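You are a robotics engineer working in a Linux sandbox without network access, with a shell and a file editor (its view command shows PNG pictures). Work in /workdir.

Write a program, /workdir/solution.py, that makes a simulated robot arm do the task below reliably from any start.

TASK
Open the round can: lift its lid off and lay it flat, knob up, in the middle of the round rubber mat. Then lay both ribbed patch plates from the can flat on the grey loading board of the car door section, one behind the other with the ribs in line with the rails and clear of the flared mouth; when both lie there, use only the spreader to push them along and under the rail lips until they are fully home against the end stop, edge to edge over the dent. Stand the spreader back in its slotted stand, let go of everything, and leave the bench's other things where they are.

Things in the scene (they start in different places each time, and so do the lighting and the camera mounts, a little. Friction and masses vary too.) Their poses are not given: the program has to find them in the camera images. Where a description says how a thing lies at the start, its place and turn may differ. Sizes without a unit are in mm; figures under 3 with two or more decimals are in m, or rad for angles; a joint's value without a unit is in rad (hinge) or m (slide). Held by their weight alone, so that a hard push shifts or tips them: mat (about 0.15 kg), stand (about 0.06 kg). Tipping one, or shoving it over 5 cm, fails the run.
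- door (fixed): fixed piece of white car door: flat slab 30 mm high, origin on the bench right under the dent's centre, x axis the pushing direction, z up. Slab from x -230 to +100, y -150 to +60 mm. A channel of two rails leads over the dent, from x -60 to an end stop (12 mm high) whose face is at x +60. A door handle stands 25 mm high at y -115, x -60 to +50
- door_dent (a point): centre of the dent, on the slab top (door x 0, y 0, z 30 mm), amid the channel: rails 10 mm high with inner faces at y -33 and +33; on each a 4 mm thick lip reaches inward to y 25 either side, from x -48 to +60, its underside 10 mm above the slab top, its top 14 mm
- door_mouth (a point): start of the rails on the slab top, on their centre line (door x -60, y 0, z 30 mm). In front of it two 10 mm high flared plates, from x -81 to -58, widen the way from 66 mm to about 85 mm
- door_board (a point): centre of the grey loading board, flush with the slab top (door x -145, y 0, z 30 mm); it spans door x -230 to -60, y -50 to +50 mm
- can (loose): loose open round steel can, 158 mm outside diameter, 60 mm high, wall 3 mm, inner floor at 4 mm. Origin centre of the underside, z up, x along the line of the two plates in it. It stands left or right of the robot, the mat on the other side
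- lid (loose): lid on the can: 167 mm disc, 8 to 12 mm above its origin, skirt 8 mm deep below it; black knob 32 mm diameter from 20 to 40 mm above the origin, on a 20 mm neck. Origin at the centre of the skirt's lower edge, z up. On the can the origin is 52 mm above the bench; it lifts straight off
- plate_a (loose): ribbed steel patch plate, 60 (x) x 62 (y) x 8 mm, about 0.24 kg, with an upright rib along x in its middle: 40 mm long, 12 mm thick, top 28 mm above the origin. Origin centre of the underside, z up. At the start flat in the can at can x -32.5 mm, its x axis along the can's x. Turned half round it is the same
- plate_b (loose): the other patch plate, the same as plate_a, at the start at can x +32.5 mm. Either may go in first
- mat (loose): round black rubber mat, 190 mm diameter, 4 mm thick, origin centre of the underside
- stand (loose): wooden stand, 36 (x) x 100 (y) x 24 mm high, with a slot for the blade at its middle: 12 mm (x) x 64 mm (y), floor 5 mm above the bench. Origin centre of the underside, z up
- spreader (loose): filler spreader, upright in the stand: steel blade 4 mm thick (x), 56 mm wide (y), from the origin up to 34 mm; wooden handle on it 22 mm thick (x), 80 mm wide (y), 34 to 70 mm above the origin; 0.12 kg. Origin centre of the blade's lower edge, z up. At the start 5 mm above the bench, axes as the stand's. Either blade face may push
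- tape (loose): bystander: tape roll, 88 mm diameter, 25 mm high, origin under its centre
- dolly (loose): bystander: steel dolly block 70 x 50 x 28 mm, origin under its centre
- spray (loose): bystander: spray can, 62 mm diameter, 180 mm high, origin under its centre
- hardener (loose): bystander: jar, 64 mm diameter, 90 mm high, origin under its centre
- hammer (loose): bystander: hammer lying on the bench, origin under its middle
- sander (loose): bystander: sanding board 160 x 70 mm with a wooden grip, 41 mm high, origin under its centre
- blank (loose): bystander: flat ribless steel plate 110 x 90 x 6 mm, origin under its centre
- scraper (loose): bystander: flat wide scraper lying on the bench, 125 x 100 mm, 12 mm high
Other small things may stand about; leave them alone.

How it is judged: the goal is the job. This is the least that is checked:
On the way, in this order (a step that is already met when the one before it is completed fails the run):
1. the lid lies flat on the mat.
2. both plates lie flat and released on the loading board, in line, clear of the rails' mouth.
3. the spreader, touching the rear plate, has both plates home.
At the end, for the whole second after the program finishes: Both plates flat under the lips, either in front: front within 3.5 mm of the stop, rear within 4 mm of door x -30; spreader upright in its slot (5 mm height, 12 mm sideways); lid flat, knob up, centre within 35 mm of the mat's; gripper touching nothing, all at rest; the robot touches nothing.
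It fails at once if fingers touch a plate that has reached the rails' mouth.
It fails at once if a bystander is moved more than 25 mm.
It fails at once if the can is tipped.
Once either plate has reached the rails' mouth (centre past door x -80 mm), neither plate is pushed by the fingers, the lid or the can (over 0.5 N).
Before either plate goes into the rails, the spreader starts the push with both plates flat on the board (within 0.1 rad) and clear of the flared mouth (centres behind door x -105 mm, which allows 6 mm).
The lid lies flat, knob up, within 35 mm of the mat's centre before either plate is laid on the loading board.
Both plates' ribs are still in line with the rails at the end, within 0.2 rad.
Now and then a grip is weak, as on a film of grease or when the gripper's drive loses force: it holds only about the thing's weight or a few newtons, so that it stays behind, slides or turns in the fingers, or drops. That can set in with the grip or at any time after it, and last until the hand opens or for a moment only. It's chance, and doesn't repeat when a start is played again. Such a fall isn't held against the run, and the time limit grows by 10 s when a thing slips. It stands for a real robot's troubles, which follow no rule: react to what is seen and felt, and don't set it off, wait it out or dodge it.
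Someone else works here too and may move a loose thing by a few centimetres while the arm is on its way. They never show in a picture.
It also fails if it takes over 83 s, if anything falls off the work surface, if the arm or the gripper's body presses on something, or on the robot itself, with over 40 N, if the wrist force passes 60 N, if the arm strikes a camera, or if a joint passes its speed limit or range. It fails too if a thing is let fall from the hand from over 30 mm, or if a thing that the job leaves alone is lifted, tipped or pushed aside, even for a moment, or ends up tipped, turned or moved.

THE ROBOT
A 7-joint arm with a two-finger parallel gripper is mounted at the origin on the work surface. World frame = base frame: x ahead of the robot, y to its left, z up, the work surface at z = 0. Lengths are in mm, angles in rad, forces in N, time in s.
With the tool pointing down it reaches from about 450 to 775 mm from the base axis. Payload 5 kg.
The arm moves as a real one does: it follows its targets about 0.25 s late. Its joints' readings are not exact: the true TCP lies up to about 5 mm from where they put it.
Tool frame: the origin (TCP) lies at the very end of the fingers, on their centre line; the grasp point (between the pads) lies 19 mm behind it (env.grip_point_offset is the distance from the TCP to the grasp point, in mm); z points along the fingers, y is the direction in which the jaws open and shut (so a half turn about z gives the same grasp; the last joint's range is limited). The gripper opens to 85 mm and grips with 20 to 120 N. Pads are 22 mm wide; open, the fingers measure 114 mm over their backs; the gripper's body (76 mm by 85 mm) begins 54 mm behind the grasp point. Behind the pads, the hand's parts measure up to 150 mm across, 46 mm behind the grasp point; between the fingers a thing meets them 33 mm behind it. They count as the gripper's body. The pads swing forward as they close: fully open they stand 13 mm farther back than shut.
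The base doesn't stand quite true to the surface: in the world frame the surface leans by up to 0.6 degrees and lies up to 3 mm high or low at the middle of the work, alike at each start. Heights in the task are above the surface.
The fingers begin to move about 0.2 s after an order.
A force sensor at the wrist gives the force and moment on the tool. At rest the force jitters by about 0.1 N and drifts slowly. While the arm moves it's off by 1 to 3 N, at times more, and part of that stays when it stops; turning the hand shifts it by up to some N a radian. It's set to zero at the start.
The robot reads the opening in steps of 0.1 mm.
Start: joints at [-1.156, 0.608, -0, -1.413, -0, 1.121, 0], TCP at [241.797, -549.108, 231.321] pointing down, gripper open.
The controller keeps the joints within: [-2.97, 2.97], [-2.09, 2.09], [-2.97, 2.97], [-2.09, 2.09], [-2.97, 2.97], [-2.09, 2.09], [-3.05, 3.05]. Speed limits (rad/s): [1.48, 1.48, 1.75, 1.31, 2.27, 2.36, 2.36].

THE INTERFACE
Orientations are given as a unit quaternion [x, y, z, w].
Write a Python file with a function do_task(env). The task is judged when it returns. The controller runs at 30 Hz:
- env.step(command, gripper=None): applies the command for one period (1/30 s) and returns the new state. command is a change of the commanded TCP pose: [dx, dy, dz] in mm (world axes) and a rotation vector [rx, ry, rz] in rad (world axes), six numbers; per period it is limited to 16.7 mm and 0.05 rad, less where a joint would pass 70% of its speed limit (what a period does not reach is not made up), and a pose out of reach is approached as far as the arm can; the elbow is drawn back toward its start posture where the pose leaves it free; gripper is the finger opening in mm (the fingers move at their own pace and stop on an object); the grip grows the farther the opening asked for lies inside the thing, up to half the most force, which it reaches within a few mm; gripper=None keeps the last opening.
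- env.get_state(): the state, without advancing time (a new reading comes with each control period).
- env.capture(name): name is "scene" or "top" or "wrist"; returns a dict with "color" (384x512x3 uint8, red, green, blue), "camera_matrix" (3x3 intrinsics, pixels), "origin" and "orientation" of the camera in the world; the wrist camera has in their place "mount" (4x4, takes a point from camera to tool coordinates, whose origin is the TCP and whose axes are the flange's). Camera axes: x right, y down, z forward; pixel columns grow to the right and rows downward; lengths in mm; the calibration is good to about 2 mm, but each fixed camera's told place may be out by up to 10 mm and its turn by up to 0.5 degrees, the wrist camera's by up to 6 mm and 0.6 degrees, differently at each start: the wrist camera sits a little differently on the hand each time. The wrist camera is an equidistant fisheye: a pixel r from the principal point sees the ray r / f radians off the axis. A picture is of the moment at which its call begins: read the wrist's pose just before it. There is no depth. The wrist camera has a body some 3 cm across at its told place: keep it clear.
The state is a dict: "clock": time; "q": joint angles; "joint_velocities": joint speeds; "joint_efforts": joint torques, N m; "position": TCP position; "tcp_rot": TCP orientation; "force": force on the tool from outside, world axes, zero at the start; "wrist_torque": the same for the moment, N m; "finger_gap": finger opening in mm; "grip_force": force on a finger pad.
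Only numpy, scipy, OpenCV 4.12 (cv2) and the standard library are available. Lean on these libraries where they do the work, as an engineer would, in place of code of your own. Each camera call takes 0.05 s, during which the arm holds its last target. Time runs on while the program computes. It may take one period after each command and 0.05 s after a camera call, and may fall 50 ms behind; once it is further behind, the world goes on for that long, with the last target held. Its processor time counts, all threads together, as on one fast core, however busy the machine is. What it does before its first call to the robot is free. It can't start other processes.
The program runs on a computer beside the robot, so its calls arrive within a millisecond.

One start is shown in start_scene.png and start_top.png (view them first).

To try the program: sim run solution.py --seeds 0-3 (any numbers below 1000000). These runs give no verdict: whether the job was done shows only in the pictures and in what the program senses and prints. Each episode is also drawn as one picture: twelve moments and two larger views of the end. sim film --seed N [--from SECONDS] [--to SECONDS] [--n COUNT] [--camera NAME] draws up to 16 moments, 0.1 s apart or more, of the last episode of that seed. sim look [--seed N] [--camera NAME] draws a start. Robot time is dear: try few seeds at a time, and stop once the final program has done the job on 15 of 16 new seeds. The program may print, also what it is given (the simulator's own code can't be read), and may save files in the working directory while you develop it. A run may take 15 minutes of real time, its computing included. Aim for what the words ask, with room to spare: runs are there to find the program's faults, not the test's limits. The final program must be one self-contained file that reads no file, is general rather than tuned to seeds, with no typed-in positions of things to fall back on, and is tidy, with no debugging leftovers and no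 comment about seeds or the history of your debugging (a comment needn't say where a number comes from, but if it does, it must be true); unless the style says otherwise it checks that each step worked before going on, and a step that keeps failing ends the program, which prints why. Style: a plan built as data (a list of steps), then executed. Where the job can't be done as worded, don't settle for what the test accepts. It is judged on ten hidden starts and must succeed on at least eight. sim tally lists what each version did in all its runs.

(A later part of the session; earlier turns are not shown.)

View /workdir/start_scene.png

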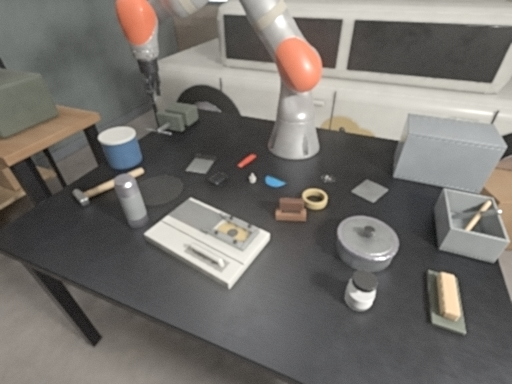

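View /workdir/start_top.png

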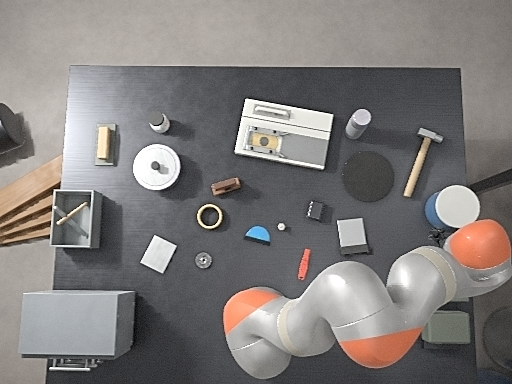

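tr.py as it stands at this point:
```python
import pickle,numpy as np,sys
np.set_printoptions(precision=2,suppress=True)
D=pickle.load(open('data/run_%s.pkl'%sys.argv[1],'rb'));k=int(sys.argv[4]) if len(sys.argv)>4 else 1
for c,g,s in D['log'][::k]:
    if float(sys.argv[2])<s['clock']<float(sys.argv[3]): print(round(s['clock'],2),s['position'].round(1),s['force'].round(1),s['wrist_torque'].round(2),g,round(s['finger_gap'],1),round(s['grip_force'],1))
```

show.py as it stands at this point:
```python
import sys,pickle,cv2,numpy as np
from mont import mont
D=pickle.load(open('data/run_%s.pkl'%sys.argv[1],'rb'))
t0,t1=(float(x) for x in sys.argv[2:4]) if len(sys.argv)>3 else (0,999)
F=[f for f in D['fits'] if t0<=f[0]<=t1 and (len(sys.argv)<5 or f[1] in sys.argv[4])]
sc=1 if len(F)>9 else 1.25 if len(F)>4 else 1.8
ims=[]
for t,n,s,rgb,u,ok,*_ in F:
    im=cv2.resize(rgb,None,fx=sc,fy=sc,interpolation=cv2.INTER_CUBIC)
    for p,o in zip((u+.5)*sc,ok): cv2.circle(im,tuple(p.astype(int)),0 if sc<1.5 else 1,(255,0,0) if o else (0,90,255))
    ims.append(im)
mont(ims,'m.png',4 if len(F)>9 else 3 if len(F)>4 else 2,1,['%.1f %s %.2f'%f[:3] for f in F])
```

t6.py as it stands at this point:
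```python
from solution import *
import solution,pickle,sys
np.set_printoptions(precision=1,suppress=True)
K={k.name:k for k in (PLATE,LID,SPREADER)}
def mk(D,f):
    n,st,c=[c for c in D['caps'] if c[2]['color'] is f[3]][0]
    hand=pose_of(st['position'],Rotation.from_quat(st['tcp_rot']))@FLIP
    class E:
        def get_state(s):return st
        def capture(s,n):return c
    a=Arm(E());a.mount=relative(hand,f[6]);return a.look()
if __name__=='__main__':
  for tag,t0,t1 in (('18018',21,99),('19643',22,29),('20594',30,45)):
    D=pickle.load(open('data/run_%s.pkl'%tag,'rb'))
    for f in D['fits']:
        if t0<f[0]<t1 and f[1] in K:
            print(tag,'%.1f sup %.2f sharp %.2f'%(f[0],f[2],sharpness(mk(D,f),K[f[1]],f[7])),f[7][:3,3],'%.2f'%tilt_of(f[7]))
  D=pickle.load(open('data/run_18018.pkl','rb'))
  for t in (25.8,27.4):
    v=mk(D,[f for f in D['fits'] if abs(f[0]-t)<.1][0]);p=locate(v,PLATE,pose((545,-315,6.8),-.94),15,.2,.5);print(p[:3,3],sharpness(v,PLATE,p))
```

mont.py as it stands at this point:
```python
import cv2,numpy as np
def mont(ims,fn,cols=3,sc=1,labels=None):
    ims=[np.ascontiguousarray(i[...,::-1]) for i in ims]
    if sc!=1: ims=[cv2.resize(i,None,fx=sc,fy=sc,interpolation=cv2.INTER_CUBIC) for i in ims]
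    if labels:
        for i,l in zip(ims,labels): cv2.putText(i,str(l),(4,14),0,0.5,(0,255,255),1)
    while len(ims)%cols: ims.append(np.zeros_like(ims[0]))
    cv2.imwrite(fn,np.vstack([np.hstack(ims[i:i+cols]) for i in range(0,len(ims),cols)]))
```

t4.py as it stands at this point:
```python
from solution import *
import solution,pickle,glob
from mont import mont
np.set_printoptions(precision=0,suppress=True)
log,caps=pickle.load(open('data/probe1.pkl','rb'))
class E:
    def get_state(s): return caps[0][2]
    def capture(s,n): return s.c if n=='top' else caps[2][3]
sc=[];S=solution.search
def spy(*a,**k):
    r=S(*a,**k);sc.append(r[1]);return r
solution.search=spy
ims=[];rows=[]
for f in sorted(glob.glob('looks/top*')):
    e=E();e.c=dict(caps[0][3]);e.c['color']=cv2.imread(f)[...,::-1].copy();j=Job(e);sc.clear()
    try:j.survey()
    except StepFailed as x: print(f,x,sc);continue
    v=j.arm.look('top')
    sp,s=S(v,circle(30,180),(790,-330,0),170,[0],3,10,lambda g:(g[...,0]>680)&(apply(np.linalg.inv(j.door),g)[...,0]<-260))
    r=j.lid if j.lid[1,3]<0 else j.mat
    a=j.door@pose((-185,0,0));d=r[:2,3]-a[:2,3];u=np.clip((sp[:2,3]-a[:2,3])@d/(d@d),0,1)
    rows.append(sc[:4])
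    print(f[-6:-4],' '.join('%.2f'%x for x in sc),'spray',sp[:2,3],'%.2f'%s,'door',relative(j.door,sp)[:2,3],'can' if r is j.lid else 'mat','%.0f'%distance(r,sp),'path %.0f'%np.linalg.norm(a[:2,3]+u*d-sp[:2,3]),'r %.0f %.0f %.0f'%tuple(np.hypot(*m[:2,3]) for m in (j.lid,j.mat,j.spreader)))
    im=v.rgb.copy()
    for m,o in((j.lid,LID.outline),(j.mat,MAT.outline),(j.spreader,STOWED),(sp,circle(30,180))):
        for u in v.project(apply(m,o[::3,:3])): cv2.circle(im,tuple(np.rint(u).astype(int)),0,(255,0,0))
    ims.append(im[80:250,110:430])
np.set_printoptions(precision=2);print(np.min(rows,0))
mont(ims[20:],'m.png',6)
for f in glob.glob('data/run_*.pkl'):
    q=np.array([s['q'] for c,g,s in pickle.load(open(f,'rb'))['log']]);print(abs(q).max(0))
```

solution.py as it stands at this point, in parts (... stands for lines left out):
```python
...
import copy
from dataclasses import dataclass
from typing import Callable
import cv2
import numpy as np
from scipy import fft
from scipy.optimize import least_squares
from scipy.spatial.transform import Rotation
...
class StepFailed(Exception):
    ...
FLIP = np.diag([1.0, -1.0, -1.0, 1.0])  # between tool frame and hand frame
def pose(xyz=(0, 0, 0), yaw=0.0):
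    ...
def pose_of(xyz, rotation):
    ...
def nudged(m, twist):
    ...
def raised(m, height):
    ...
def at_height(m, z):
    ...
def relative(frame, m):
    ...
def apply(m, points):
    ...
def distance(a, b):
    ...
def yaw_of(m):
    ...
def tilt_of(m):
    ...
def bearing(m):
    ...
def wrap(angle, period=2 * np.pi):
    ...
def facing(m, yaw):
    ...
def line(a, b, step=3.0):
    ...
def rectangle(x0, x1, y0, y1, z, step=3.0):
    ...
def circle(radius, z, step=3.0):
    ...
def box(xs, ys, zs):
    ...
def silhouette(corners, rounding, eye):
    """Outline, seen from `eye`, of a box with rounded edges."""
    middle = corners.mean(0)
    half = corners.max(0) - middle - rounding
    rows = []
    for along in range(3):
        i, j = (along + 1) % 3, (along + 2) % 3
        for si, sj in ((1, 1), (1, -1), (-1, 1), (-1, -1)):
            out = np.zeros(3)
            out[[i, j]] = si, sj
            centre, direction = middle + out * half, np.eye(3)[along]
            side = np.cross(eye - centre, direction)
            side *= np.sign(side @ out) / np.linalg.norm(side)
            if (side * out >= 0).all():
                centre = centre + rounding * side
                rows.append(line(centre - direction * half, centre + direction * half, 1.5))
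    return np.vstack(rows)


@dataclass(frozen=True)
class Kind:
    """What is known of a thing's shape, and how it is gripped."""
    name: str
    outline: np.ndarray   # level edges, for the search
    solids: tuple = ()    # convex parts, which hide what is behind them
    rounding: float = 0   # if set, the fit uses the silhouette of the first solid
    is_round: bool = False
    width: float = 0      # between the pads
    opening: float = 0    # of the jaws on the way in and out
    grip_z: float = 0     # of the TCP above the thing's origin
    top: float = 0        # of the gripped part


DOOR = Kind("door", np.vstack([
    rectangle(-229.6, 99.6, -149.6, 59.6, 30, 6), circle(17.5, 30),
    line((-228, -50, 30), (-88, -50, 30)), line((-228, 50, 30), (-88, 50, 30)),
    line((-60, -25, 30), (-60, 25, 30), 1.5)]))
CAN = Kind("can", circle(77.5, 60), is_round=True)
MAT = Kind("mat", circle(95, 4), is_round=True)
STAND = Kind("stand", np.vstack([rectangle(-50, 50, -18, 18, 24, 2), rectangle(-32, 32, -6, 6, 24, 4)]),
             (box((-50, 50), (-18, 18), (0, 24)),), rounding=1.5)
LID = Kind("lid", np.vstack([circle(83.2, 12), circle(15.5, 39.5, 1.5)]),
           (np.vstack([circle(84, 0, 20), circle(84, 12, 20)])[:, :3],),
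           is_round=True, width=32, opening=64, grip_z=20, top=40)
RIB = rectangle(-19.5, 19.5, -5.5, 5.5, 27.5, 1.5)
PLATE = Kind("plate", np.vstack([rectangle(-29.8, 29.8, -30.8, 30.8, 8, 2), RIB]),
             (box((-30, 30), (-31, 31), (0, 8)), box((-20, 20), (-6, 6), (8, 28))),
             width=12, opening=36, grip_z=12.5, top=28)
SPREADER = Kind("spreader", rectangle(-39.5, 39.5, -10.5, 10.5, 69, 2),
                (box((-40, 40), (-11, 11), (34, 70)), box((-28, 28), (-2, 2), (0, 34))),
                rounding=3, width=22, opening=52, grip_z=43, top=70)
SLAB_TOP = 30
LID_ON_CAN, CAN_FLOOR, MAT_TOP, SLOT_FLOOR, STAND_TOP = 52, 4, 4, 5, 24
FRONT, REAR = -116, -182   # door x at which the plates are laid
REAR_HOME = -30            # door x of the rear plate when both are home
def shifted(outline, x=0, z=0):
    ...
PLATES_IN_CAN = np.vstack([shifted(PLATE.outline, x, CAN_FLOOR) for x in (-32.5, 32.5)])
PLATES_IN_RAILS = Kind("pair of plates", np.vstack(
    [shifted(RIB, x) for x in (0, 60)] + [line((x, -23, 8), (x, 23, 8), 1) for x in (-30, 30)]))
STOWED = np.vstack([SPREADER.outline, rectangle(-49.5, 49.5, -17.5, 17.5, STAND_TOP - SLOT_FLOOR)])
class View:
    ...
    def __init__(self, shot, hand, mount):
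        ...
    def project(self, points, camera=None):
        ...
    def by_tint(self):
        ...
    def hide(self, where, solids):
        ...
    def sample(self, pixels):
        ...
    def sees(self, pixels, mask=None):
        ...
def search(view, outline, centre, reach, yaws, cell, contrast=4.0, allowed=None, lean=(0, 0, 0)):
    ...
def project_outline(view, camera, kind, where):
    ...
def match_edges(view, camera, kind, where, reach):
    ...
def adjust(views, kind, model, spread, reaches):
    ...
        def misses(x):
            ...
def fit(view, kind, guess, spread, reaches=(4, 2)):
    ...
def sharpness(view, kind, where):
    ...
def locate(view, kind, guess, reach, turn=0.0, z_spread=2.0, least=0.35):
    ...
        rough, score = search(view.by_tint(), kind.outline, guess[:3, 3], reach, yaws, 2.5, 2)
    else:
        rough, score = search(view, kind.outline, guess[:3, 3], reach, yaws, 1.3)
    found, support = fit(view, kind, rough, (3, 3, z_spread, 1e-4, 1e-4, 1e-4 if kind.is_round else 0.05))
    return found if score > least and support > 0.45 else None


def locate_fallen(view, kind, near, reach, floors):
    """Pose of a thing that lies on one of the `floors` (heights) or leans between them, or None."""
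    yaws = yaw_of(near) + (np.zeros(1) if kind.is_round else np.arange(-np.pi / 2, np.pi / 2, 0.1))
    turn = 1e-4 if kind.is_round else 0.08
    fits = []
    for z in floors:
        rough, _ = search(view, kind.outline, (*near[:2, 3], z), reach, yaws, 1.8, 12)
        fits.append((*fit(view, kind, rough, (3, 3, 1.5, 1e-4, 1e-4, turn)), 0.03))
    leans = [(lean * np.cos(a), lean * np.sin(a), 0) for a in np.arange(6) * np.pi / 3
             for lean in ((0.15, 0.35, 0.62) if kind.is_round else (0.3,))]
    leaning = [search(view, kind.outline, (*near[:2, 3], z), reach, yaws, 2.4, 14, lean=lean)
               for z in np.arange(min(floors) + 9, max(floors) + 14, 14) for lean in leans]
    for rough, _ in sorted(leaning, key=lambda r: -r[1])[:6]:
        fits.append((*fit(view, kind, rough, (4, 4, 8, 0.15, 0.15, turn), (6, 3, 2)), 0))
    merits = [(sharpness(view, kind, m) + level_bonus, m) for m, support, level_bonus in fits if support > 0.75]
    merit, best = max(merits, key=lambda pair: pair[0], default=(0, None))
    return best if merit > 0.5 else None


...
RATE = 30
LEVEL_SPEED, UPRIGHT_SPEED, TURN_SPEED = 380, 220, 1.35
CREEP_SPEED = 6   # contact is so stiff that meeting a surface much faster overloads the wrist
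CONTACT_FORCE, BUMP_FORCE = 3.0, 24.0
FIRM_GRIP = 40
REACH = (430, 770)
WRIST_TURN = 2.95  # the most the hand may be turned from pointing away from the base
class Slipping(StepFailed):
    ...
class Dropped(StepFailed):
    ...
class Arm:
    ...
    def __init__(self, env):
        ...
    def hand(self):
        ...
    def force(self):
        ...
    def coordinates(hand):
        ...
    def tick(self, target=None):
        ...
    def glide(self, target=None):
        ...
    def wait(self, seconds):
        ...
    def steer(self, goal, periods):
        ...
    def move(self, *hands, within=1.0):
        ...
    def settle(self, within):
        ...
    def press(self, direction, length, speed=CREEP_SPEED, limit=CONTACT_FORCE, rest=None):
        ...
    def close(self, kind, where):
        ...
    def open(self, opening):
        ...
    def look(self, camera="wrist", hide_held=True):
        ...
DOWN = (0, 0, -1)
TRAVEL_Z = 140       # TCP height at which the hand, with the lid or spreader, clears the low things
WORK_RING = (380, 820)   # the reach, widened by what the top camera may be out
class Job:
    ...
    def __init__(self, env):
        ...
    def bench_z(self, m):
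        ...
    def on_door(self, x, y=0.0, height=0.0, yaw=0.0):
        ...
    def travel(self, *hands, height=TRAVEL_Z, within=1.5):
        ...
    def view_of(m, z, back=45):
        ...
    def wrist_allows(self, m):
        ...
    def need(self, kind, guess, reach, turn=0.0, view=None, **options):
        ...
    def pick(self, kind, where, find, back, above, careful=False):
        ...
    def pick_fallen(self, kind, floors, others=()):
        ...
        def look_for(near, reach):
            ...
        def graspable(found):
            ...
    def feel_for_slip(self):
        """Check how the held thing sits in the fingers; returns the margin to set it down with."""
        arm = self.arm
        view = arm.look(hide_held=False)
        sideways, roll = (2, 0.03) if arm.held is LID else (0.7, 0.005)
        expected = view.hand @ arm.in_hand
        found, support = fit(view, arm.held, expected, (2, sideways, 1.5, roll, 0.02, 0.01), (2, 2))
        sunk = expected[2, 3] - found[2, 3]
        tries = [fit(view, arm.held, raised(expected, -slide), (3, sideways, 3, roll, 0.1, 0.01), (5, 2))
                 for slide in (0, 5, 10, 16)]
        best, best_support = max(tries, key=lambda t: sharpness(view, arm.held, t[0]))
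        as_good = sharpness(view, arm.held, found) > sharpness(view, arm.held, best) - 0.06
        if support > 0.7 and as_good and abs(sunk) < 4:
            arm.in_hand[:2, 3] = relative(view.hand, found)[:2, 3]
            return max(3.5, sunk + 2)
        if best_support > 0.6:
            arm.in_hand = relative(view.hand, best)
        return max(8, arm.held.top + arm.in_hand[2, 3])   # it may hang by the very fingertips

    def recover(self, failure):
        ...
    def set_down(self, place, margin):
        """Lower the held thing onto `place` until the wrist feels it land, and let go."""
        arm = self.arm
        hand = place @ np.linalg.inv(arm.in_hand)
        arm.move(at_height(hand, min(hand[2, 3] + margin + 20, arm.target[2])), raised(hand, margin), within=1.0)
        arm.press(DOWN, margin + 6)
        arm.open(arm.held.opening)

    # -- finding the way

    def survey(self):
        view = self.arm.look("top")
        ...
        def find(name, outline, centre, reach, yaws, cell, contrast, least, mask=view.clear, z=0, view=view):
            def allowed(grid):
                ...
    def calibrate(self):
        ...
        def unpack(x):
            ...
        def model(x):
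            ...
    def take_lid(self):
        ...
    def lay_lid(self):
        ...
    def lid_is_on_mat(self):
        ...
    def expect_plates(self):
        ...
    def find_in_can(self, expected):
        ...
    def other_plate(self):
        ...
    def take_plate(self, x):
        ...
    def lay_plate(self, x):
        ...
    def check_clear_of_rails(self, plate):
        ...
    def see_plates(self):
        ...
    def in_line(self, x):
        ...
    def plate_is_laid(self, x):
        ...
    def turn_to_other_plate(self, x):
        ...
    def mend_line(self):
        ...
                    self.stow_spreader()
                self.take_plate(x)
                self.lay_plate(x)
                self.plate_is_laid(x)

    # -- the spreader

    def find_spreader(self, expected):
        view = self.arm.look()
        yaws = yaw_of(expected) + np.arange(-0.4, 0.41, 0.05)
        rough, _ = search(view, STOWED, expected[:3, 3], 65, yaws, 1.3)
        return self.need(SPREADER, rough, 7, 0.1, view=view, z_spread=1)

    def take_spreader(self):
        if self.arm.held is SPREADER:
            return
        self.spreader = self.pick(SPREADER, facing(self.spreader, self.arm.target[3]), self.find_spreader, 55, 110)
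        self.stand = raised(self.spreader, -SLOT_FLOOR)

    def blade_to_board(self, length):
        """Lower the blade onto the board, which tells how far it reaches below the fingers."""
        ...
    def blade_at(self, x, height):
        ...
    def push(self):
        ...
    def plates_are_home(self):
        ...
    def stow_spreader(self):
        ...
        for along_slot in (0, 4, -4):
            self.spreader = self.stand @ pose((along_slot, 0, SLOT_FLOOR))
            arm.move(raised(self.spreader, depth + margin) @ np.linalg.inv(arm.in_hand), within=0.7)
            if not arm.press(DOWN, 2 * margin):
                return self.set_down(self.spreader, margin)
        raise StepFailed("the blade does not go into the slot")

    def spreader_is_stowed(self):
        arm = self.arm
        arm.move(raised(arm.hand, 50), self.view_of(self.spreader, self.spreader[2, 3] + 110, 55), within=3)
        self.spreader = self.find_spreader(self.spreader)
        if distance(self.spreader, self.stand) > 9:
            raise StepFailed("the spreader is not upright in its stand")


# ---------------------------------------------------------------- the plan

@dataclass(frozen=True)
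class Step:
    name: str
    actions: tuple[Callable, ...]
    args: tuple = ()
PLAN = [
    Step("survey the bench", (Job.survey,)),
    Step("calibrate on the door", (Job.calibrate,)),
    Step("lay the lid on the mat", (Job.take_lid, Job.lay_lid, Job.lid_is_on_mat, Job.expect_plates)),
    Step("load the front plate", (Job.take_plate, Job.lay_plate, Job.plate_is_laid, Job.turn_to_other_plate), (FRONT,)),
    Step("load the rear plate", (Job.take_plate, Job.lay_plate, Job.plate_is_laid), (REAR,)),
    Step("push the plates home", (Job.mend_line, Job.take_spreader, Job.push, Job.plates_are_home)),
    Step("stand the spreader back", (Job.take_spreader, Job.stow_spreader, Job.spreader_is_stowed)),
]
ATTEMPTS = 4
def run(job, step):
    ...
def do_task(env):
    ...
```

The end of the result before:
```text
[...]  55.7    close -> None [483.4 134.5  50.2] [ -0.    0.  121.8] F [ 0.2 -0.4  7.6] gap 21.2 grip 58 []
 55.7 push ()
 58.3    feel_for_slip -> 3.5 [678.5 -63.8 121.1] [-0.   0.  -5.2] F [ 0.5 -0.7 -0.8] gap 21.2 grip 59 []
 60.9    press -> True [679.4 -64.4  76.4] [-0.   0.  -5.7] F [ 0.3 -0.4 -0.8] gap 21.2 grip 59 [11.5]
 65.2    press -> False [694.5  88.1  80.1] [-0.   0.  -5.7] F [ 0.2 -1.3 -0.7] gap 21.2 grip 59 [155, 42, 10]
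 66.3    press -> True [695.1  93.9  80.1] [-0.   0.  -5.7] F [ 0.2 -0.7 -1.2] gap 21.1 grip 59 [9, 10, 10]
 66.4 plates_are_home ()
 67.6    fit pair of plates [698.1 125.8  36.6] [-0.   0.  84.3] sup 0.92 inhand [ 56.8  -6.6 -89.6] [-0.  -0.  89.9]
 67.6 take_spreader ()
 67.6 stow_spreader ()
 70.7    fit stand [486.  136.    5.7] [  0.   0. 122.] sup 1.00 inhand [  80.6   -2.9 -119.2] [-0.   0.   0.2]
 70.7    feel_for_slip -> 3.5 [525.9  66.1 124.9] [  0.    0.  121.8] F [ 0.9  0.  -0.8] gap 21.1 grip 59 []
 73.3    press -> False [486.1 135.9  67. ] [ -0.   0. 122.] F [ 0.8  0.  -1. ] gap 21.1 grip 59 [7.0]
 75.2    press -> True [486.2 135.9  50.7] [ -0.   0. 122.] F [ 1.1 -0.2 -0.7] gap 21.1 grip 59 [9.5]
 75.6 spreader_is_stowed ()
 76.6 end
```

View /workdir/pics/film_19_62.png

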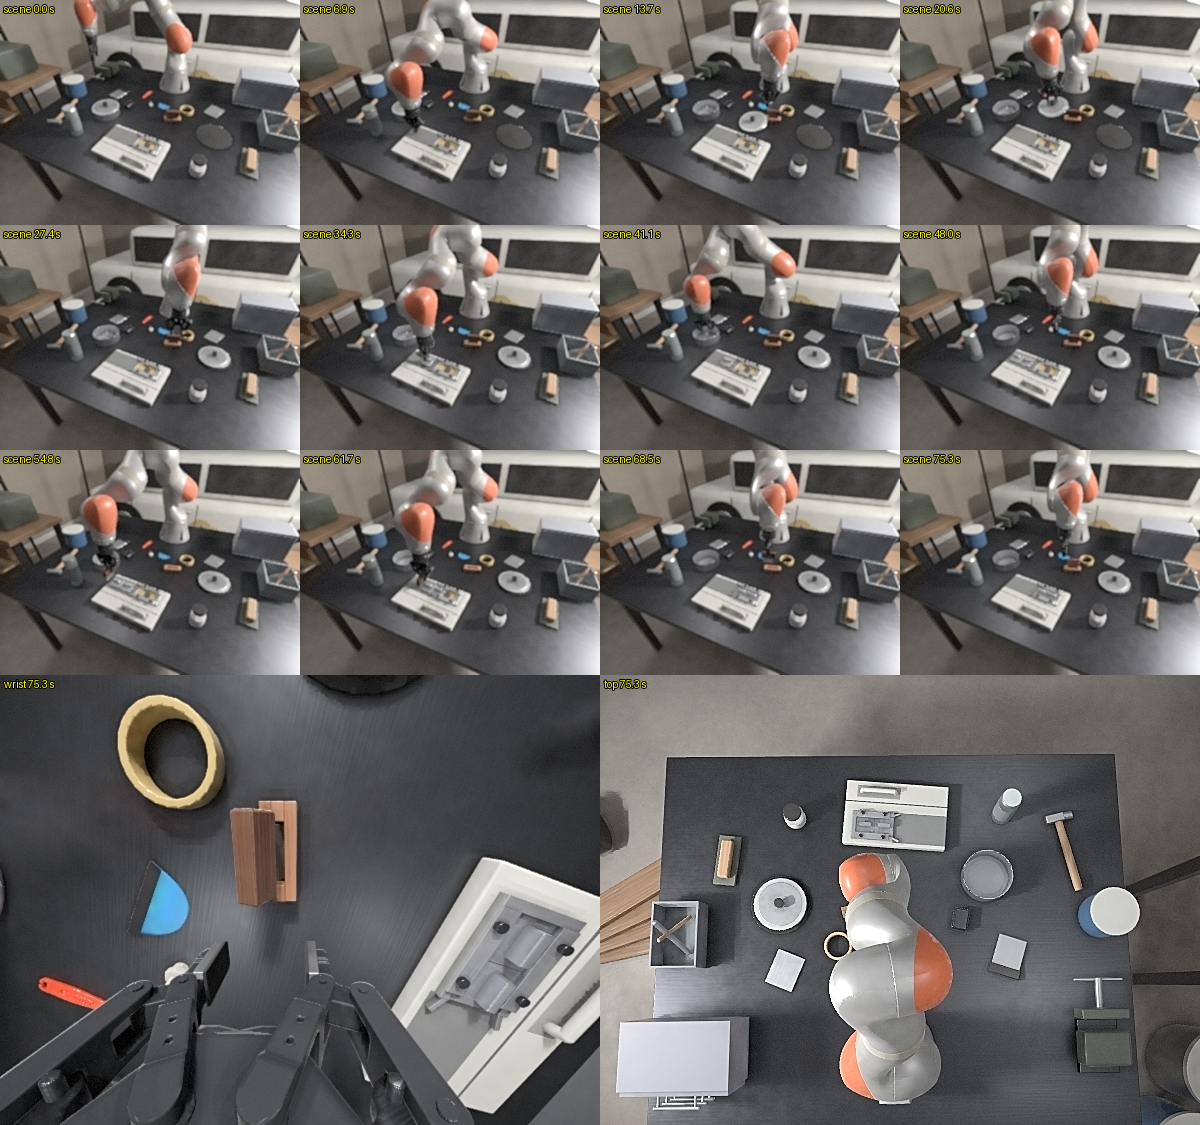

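```bash
cd /workdir; tail -62 data/run_18906.txt | grep -v "fit plate" | cut -c1-150 | head -70; python3 tr.py 18906 72.1 73.2; python3 show.py 18906 48 99 spreader; sim film --seed 62 --from 72.4 --to 75.3 --n 12 --camera wrist
```

View /workdir/m.png

```text
 36.9    search n=188 [686.9 -59.7  35.9] [  0.    0.  -95.1] 0.89
 36.9 turn_to_other_plate (-116,)
 36.9 take_plate (-182,)
 39.8    search n=162 [ 531.5 -299.     2.6] [   0.     0.  -147.9] 0.71
 39.8    fit can [ 531.  -299.3    2.6] [  -0.    -0.  -147.9] sup 0.89 inhand [ 40.3   0.3 -85. ] [ -0.1  -0.  177.8]
 39.8    search n=188 [ 504.2 -318.5    6.7] [ 0.   0.  31.5] 0.85
 41.4    close -> None [ 503.2 -318.6   19.5] [-0.2 -0.  32.6] F [ 0.2 -0.1  6.8] gap 10.4 grip 61 []
 41.4 lay_plate (-182,)
 43.4    feel_for_slip -> 3.5 [ 681.7 -127.    91.4] [-0.1 -0.  84.9] F [ 1.2 -0.2 -2.2] gap 10.4 grip 60 []
 45.5    press -> True [ 682.4 -126.4   48.6] [-0.3 -0.  84.9] F [ 1.  -0.1 -2. ] gap 10.4 grip 60 [9.5]
 45.8 plate_is_laid (-182,)
 46.7    search n=188 [688.3 -60.2  35.7] [  0.    0.  -94.9] 0.90
 46.7    search n=188 [ 683.7 -125.5   35.5] [ 0.   0.  84.9] 0.78
 46.7 mend_line ()
 46.7 take_spreader ()
 49.4    search n=190 [424.4 110.7  11.5] [  0.    0.  103.1] 0.71
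 49.4    search n=100 [424.4 113.3  11.5] [  0.    0.  103.1] 0.82
 49.4    fit spreader [424.6 114.   10. ] [  0.   0. 104.] sup 0.76 inhand [  65.4    7.7 -111.3] [0. 0. 1.]
 51.2    close -> None [425.  114.1  53.3] [ -0.1  -0.  104. ] F [ 2.1 -0.  12.2] gap 21.4 grip 57 []
 51.2 push ()
 53.6    fit spreader [ 677.7 -163.3   73.4] [ 0.1 -0.6 -4.8] sup 0.75 inhand [ -0.4   0.8 -47. ] [ 0.1 -0.6 -0.1]
 53.6    fit spreader [ 678.5 -165.8   79.7] [-0.1  0.4 -5. ] sup 0.87 inhand [  0.6  -1.6 -40.7] [-0.1  0.4 -0.3]
 53.6    fit spreader [ 674.7 -165.    74.3] [-0.   3.3 -4.8] sup 1.00 inhand [ -3.3  -1.1 -46.1] [-0.   3.3 -0.1]
 53.6    fit spreader [ 675.1 -165.    73.9] [-0.   2.8 -4.8] sup 0.97 inhand [ -2.9  -1.1 -46.5] [-0.   2.8 -0.2]
 53.6    fit spreader [ 675.4 -164.2   60.8] [ 0.1  1.6 -4.8] sup 0.69 inhand [ -2.6  -0.3 -59.6] [ 0.1  1.6 -0.1]
 53.6    feel_for_slip -> 23.468866160475905 [ 678.1 -164.2  120.4] [-0.   0.  -4.7] F [ 0.2 -0.5 -1. ] gap 21.3 grip 57 []
 53.6    search n=188 [686.7 -60.9  35.4] [  0.   0. -95.] 0.76
 53.6    search n=188 [ 683.1 -125.5   35.2] [ 0.  0. 85.] 0.48
 59.2    press -> True [ 679.5 -163.5   80.3] [ 0.  -2.8 -4.8] F [ 0.2 -0.7 -0.6] gap 21.9 grip 41 [np.float64(31.468866160475905)]
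 63.5    press -> False [693.1 -10.7  84.1] [ 0.  -2.8 -4.8] F [ 0.3 -1.6 -0.9] gap 21.9 grip 41 [155, 42, 10]
 64.8    press -> True [693.9  -2.5  84.2] [-0.  -2.8 -4.8] F [ 0.8 -5.8 -0.7] gap 21.9 grip 44 [9, 10, 10]
 65.0 plates_are_home ()
 65.9    search n=224 [695.8  25.9  36.4] [ 0.   0.  84.9] 0.72
 65.9    fit pair of plates [695.4  25.7  36.3] [-0.  0. 85.] sup 0.80 inhand [ 55.9  -6.9 -89.6] [ 0.2  0.  89.9]
 65.9 take_spreader ()
 65.9 stow_spreader ()
 68.0    search n=174 [432.4 112.7   5. ] [  0.   0. 104.] 0.93
 68.0    fit stand [432.5 111.4   5.4] [  0.    0.  103.6] sup 1.00 inhand [  75.4   -6.3 -119.5] [-0.   0.  -0.2]
 68.0    fit spreader [445.6  35.8  80.7] [ -0.    1.6 103.8] sup 0.91 inhand [ -1.2  -1.3 -44.3] [-0.   1.6 -0.1]
 68.0    fit spreader [445.8  36.7  86.6] [ -0.1   2.7 103.7] sup 0.98 inhand [ -0.4  -1.7 -38.3] [-0.2  2.7 -0.1]
 68.0    fit spreader [445.9  34.5  82.5] [ -0.    4.1 103.8] sup 0.91 inhand [ -2.5  -1.3 -42.5] [-0.   4.1 -0.1]
 68.0    fit spreader [446.   34.2  82.5] [ -0.    4.5 103.7] sup 0.90 inhand [ -2.9  -1.3 -42.5] [-0.   4.5 -0.1]
 68.0    fit spreader [445.9  30.4  63.8] [ -0.1   5.5 104. ] sup 0.57 inhand [ -6.5  -0.3 -61.1] [-0.1  5.5  0.2]
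 68.0    feel_for_slip -> 3.5 [444.1  36.6 125. ] [  0.   -0.  103.9] F [ 0.9 -0.  -1.1] gap 21.9 grip 40 []
 70.6    press -> False [431.3 110.4  71.1] [  0.   -2.8 103.8] F [ 0.9  0.  -1.1] gap 21.9 grip 40 [7.0]
 72.5    press -> True [431.3 110.4  54.6] [  0.   -2.8 103.8] F [ 0.9 -0.  -0.8] gap 21.9 grip 40 [9.5]
 72.9 spreader_is_stowed ()
 73.9    search n=190 [429.9 110.1  10.4] [  0.    0.  100.7] 0.52
 73.9    search n=100 [428.6 116.6  10.4] [  0.    0.  103.6] 0.61
 73.9    fit spreader [428.2 116.9   9.9] [  0.   0. 104.] sup 0.82 inhand [  58.8    2.7 -109.8] [0.  0.1 0.3]
 73.9 end
72.11 [431.3 110.4  55.3] [ 1.1  0.  -0.8] [-0.06 -0.04  0.01] 21.7 21.9 40.2
72.14 [431.3 110.4  55.1] [ 0.8 -0.  -1. ] [-0.05 -0.04  0.01] 21.7 21.9 40.2
72.17 [431.3 110.4  54.9] [ 0.8  0.1 -1. ] [-0.05 -0.03 -0.01] 21.7 21.9 40.2
72.21 [431.3 110.4  54.7] [ 0.9 -0.  -1. ] [-0.05 -0.04 -0.  ] 21.7 21.9 40.2
72.24 [431.3 110.4  54.5] [ 0.8 -0.1 -0.6] [-0.06 -0.03 -0.01] 21.7 21.9 40.2
72.28 [431.3 110.4  54.4] [0.5 0.4 1.9] [ 0.05  0.04 -0.  ] 21.7 21.9 40.4
72.31 [431.3 110.4  54.2] [0.1 0.9 5.5] [0.18 0.19 0.  ] 21.7 21.9 40.6
72.34 [431.3 110.5  54. ] [-0.7  1.8  9.4] [ 0.35  0.34 -0.01] 21.7 21.9 40.8
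72.38 [431.3 110.5  54. ] [-0.6  1.7  9.1] [ 0.28  0.35 -0.  ] 21.7 21.9 40.7
72.41 [431.3 110.5  54.1] [0.3 0.2 4.2] [ 0.    0.17 -0.01] 21.7 21.9 40.1
72.44 [431.3 110.4  54.3] [ 0.6 -0.3  0.3] [-0.16 -0.    0.01] 21.7 21.9 40.0
72.47 [431.3 110.4  54.5] [ 0.9 -0.2 -0.3] [-0.06 -0.05  0.01] 21.7 21.9 40.1
72.51 [431.3 110.4  54.6] [ 0.9 -0.  -0.8] [-0.05 -0.03  0.01] 21.7 21.9 40.1
72.54 [431.3 110.4  54.7] [ 0.9 -0.1 -0.8] [-0.05 -0.02  0.  ] 52 21.9 40.1
72.58 [431.3 110.4  54.7] [ 0.9 -0.1 -0.9] [-0.06 -0.03 -0.  ] 52 21.9 40.1
72.61 [431.3 110.4  54.6] [ 0.8 -0.  -0.9] [-0.06 -0.03  0.01] 52 21.9 40.1
72.64 [431.3 110.4  54.6] [ 0.9 -0.1 -1. ] [-0.05 -0.02 -0.  ] 52 21.9 40.1
72.67 [431.3 110.4  54.6] [ 0.9 -0.  -0.8] [-0.05 -0.03  0.01] 52 21.9 40.1
72.71 [431.3 110.4  54.6] [ 1.   0.  -0.7] [-0.05 -0.03  0.01] 52 21.9 40.1
72.74 [431.3 110.4  54.6] [ 0.9 -0.1  0.1] [-0.05 -0.04  0.01] 52 25.5 0.0
72.78 [431.3 110.4  54.6] [ 0.7 -0.   0.1] [-0.04 -0.02  0.01] 52 30.2 0.0
72.81 [431.3 110.4  54.6] [ 0.9 -0.1  0.2] [-0.05 -0.02  0.  ] 52 35.2 0.0
72.84 [431.3 110.4  54.6] [ 0.7 -0.1  0.3] [-0.04 -0.03  0.01] 52 40.1 0.0
72.88 [431.3 110.4  54.5] [ 1.1 -0.2  0.2] [-0.05 -0.02  0.01] 52 45.1 0.0
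72.91 [431.3 110.4  54.5] [ 0.9 -0.2  0.3] [-0.05 -0.03  0.01] 52 50.1 0.0
72.94 [431.3 110.4  54.5] [ 1.  -0.1  0. ] [-0.06 -0.01  0.01] 52 51.8 0.2
72.97 [431.3 110.4  54.5] [ 0.3 -0.1  0. ] [-0.05  0.02  0.02] 52 52.0 0.1
73.01 [431.3 110.4  54.5] [ 0.6 -0.  -0.2] [-0.05 -0.02  0.01] 52 52.0 0.0
73.04 [431.2 110.4  54.7] [ 1.1  0.1 -0.3] [-0.06 -0.01 -0.01] 52 52.0 0.1
73.08 [431.2 110.3  55.2] [ 0.7 -0.1 -0.9] [-0.06 -0.01 -0.  ] 52 52.0 0.1
73.11 [431.2 110.3  56.3] [ 0.6  0.4 -1.7] [-0.06 -0.01  0.02] 52 52.0 0.1
73.14 [431.1 110.3  58.2] [ 0.7 -0.  -1.6] [-0.06 -0.    0.  ] 52 52.0 0.1
73.17 [431.1 110.4  61.1] [ 0.9 -0.3 -1.7] [-0.04 -0.02  0.  ] 52 52.0 0.1
picture: /workdir/pics/part_1_62.png
```

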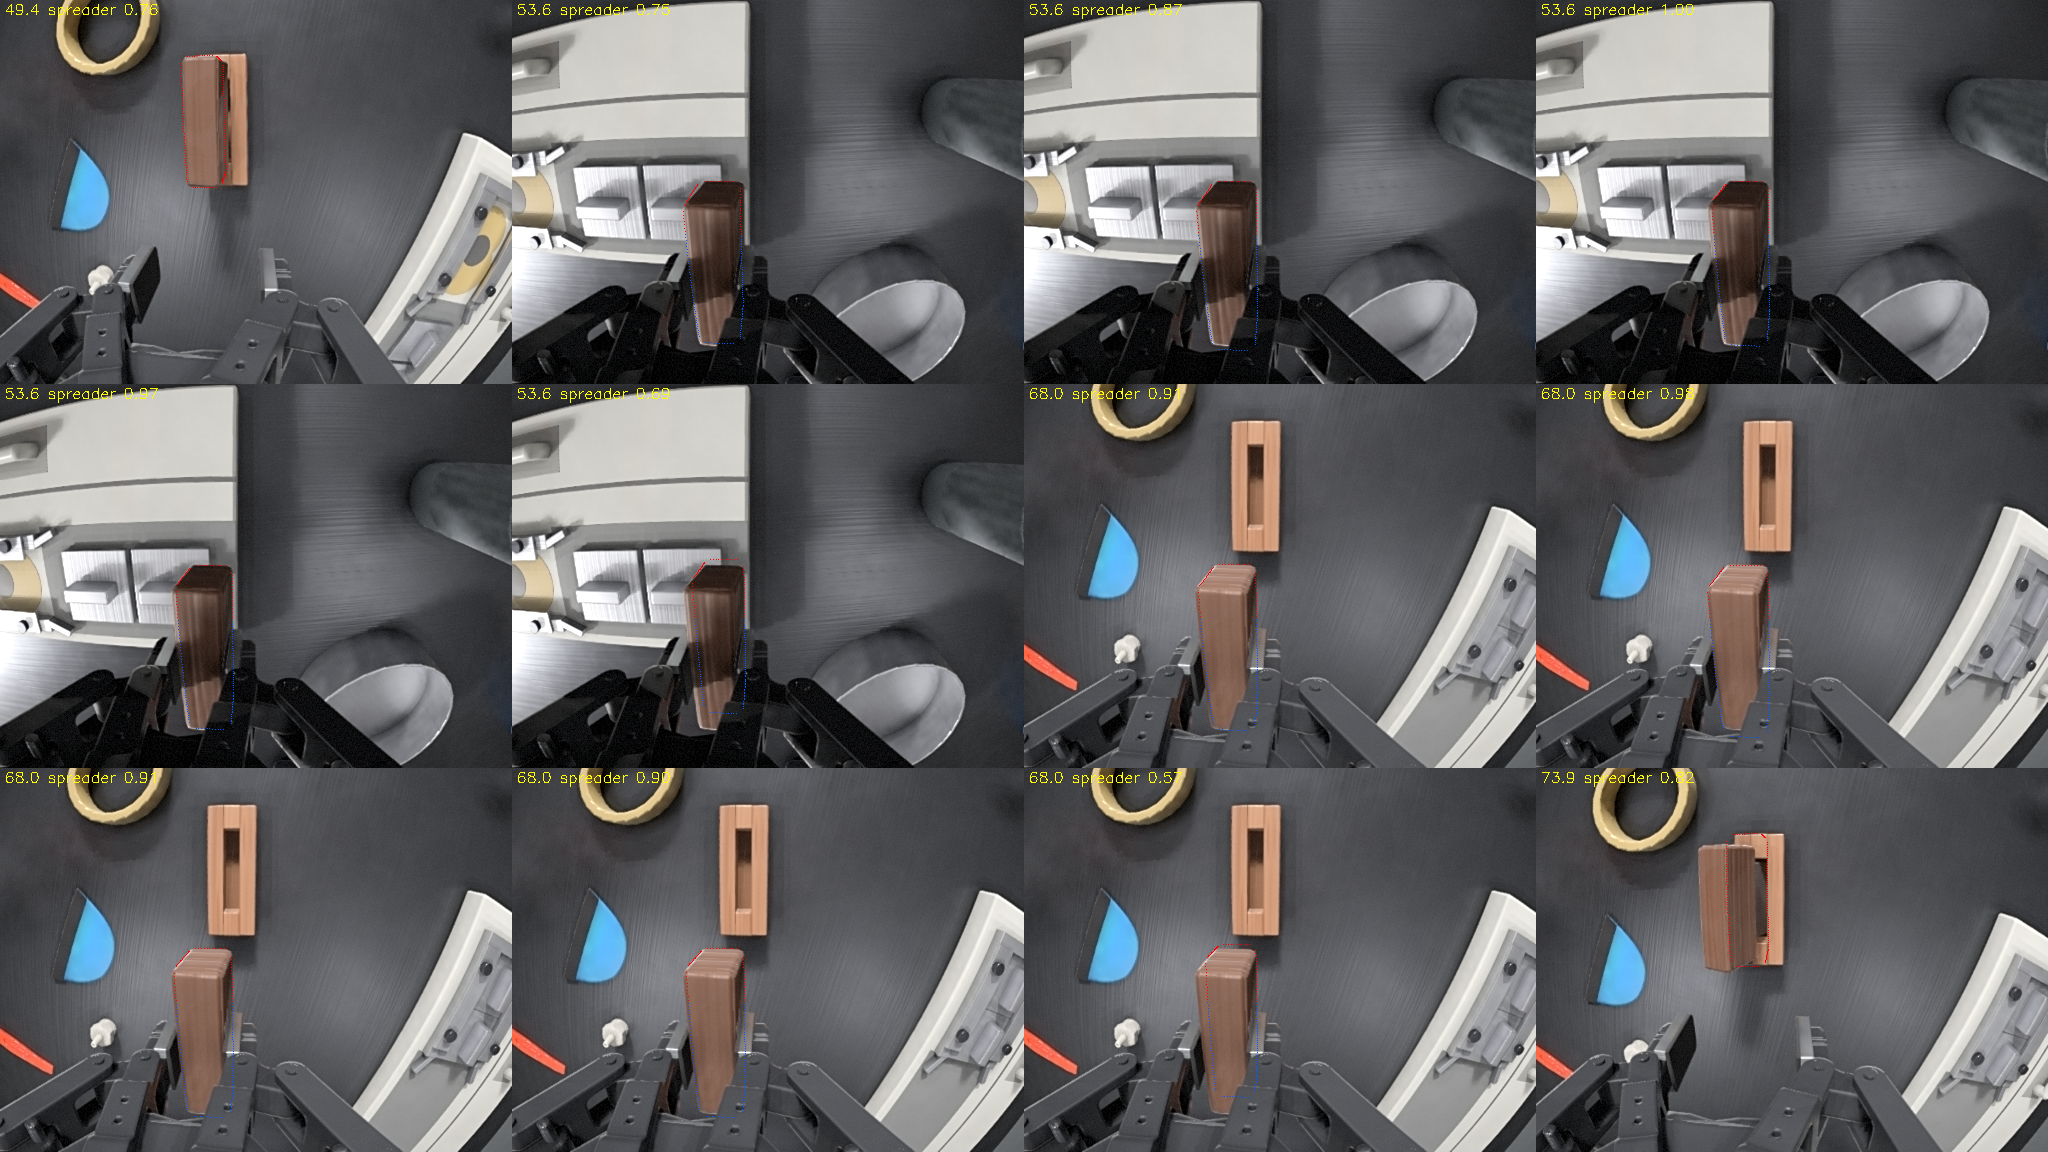

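```bash
cd /workdir; python3 - <<'E'
s=open('solution.py').read()
def rep(a,b,n=1):
    global s
    assert s.count(a)==n,(a,s.count(a))
    s=s.replace(a,b)
def between(a,b,new):
    global s
    i=s.index(a);j=s.index(b,i);s=s[:i]+new+s[j:]
between("    def find_spreader","    def take_spreader",'''    def find_spreader(self, expected):
        """The spreader's pose were it set upright on its edge, which closing the fingers will do."""
        self.spreader = locate_stowed(self.arm.look(), expected)
        if self.spreader is None:
            self.spreader = expected
            raise StepFailed("the spreader is not to be seen in its stand")
        return pose(self.spreader[:3, 3], yaw_of(self.spreader))

''')
rep('''def locate_fallen''','''def locate_stowed(view, guess):
    """Pose of the spreader in its stand, upright or leaning in the slot, or None."""
    rough, score = search(view, STOWED, guess[:3, 3], 65, yaw_of(guess) + np.arange(-0.4, 0.41, 0.05), 1.3)
    merits = []
    for lean in np.arange(-4, 5) / 10:
        spread = (3, 3, 1, 0.03 if lean else 1e-4, 1e-4, 0.05)
        found, support = fit(view, SPREADER, nudged(rough, (0, 0, 0, lean, 0, 0)), spread, (5, 3, 2))
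        if support > 0.5:
            merits.append((sharpness(view, SPREADER, found) + 0.03 * (lean == 0), found))
    return max(merits, key=lambda pair: pair[0])[1] if merits and score > 0.35 else None


def locate_fallen''')
rep("width=22, opening=52","width=22, opening=74")
rep("        self.spreader = self.pick(SPREADER, facing(self.spreader, self.arm.target[3]), self.find_spreader, 55, 110)\n",
"        self.spreader = self.pick(SPREADER, facing(self.spreader, self.arm.target[3]), self.find_spreader, 55, 110)\n")
between("    def spreader_is_stowed","# ------",'''    def spreader_is_stowed(self):
        arm, placed = self.arm, self.spreader
        arm.move(raised(arm.hand, 50), self.view_of(placed, placed[2, 3] + 110, 55), within=3)
        self.find_spreader(placed)
        along, sideways, _ = apply(relative(placed, self.spreader), (0, 0, SPREADER.top))
        if abs(sideways) > 5 or abs(along) > 9:
            raise StepFailed("the spreader leans in its stand")


''')
rep('''        arm.press(DOWN, margin + 6)
        arm.open(arm.held.opening)
''','''        arm.press(DOWN, margin + 6)
        kind = arm.held
        if kind is SPREADER:   # let it come to rest on its narrow edge while the pads still fence it in
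            arm.held, arm.opening = None, kind.width + 2.5
            arm.wait(0.5)
        arm.open(kind.opening)
''')
rep("else (0.7, 0.005)","else (1.2, 0.005)")
rep("roll, 0.02, 0.01), (2, 2))","roll, 0.02, 0.01), (3, 2))")
rep("(3, sideways, 3, roll, 0.1, 0.01)","(3, sideways, 3, roll, 0.06, 0.01)")
rep('''            arm.in_hand = relative(view.hand, best)
''','''            best = relative(view.hand, best)
            arm.in_hand = best if tilt_of(best) > 0.08 else pose(best[:3, 3], yaw_of(arm.in_hand))
''')
open('solution.py','w').write(s)
E
cat > t8.py <<'E'
from t6 import *
import glob
from mont import mont
ims=[]
for fn in glob.glob('data/run_*.pkl'):
  D=pickle.load(open(fn,'rb'));seen=set()
  for f in D['fits']:
    if f[1]=='spreader' and f[6][2,3]-f[7][2,3]>220 and f[0] not in seen:
        seen.add(f[0]);v=mk(D,f);p=locate_stowed(v,pose(f[7][:3,3],yaw_of(f[7])))
        print(fn,round(f[0],1),p[:3,3],apply(p,(0,0,70)),'%.2f %.2f'%(tilt_of(p),sharpness(v,SPREADER,p)))
        im=cv2.resize(v.rgb,None,fx=2.5,fy=2.5)
        for u in project_outline(v,v.camera,SPREADER,p)[1]: cv2.circle(im,tuple(((u+.5)*2.5).astype(int)),1,(255,0,0))
        ims.append(im[50:600,380:720])
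mont(ims,'m.png',5)
E
python3 t8.py
```

View /workdir/m.png

```text
data/run_19685.pkl 50.9 [484.3 135.2   7.4] [484.3 135.2  77.4] 0.00 0.55
data/run_19685.pkl 54.0 [483.3 134.4   6.7] [483.3 134.4  76.7] 0.00 0.54
data/run_19685.pkl 76.6 [484.2 134.9   6.6] [484.2 134.9  76.6] 0.00 0.54
data/run_18906.pkl 49.4 [424.3 113.8   9. ] [424.3 113.8  79. ] 0.00 0.47
data/run_18906.pkl 73.9 [436.9 112.5  11.3] [408.8 106.8  75.2] 0.42 0.55
```

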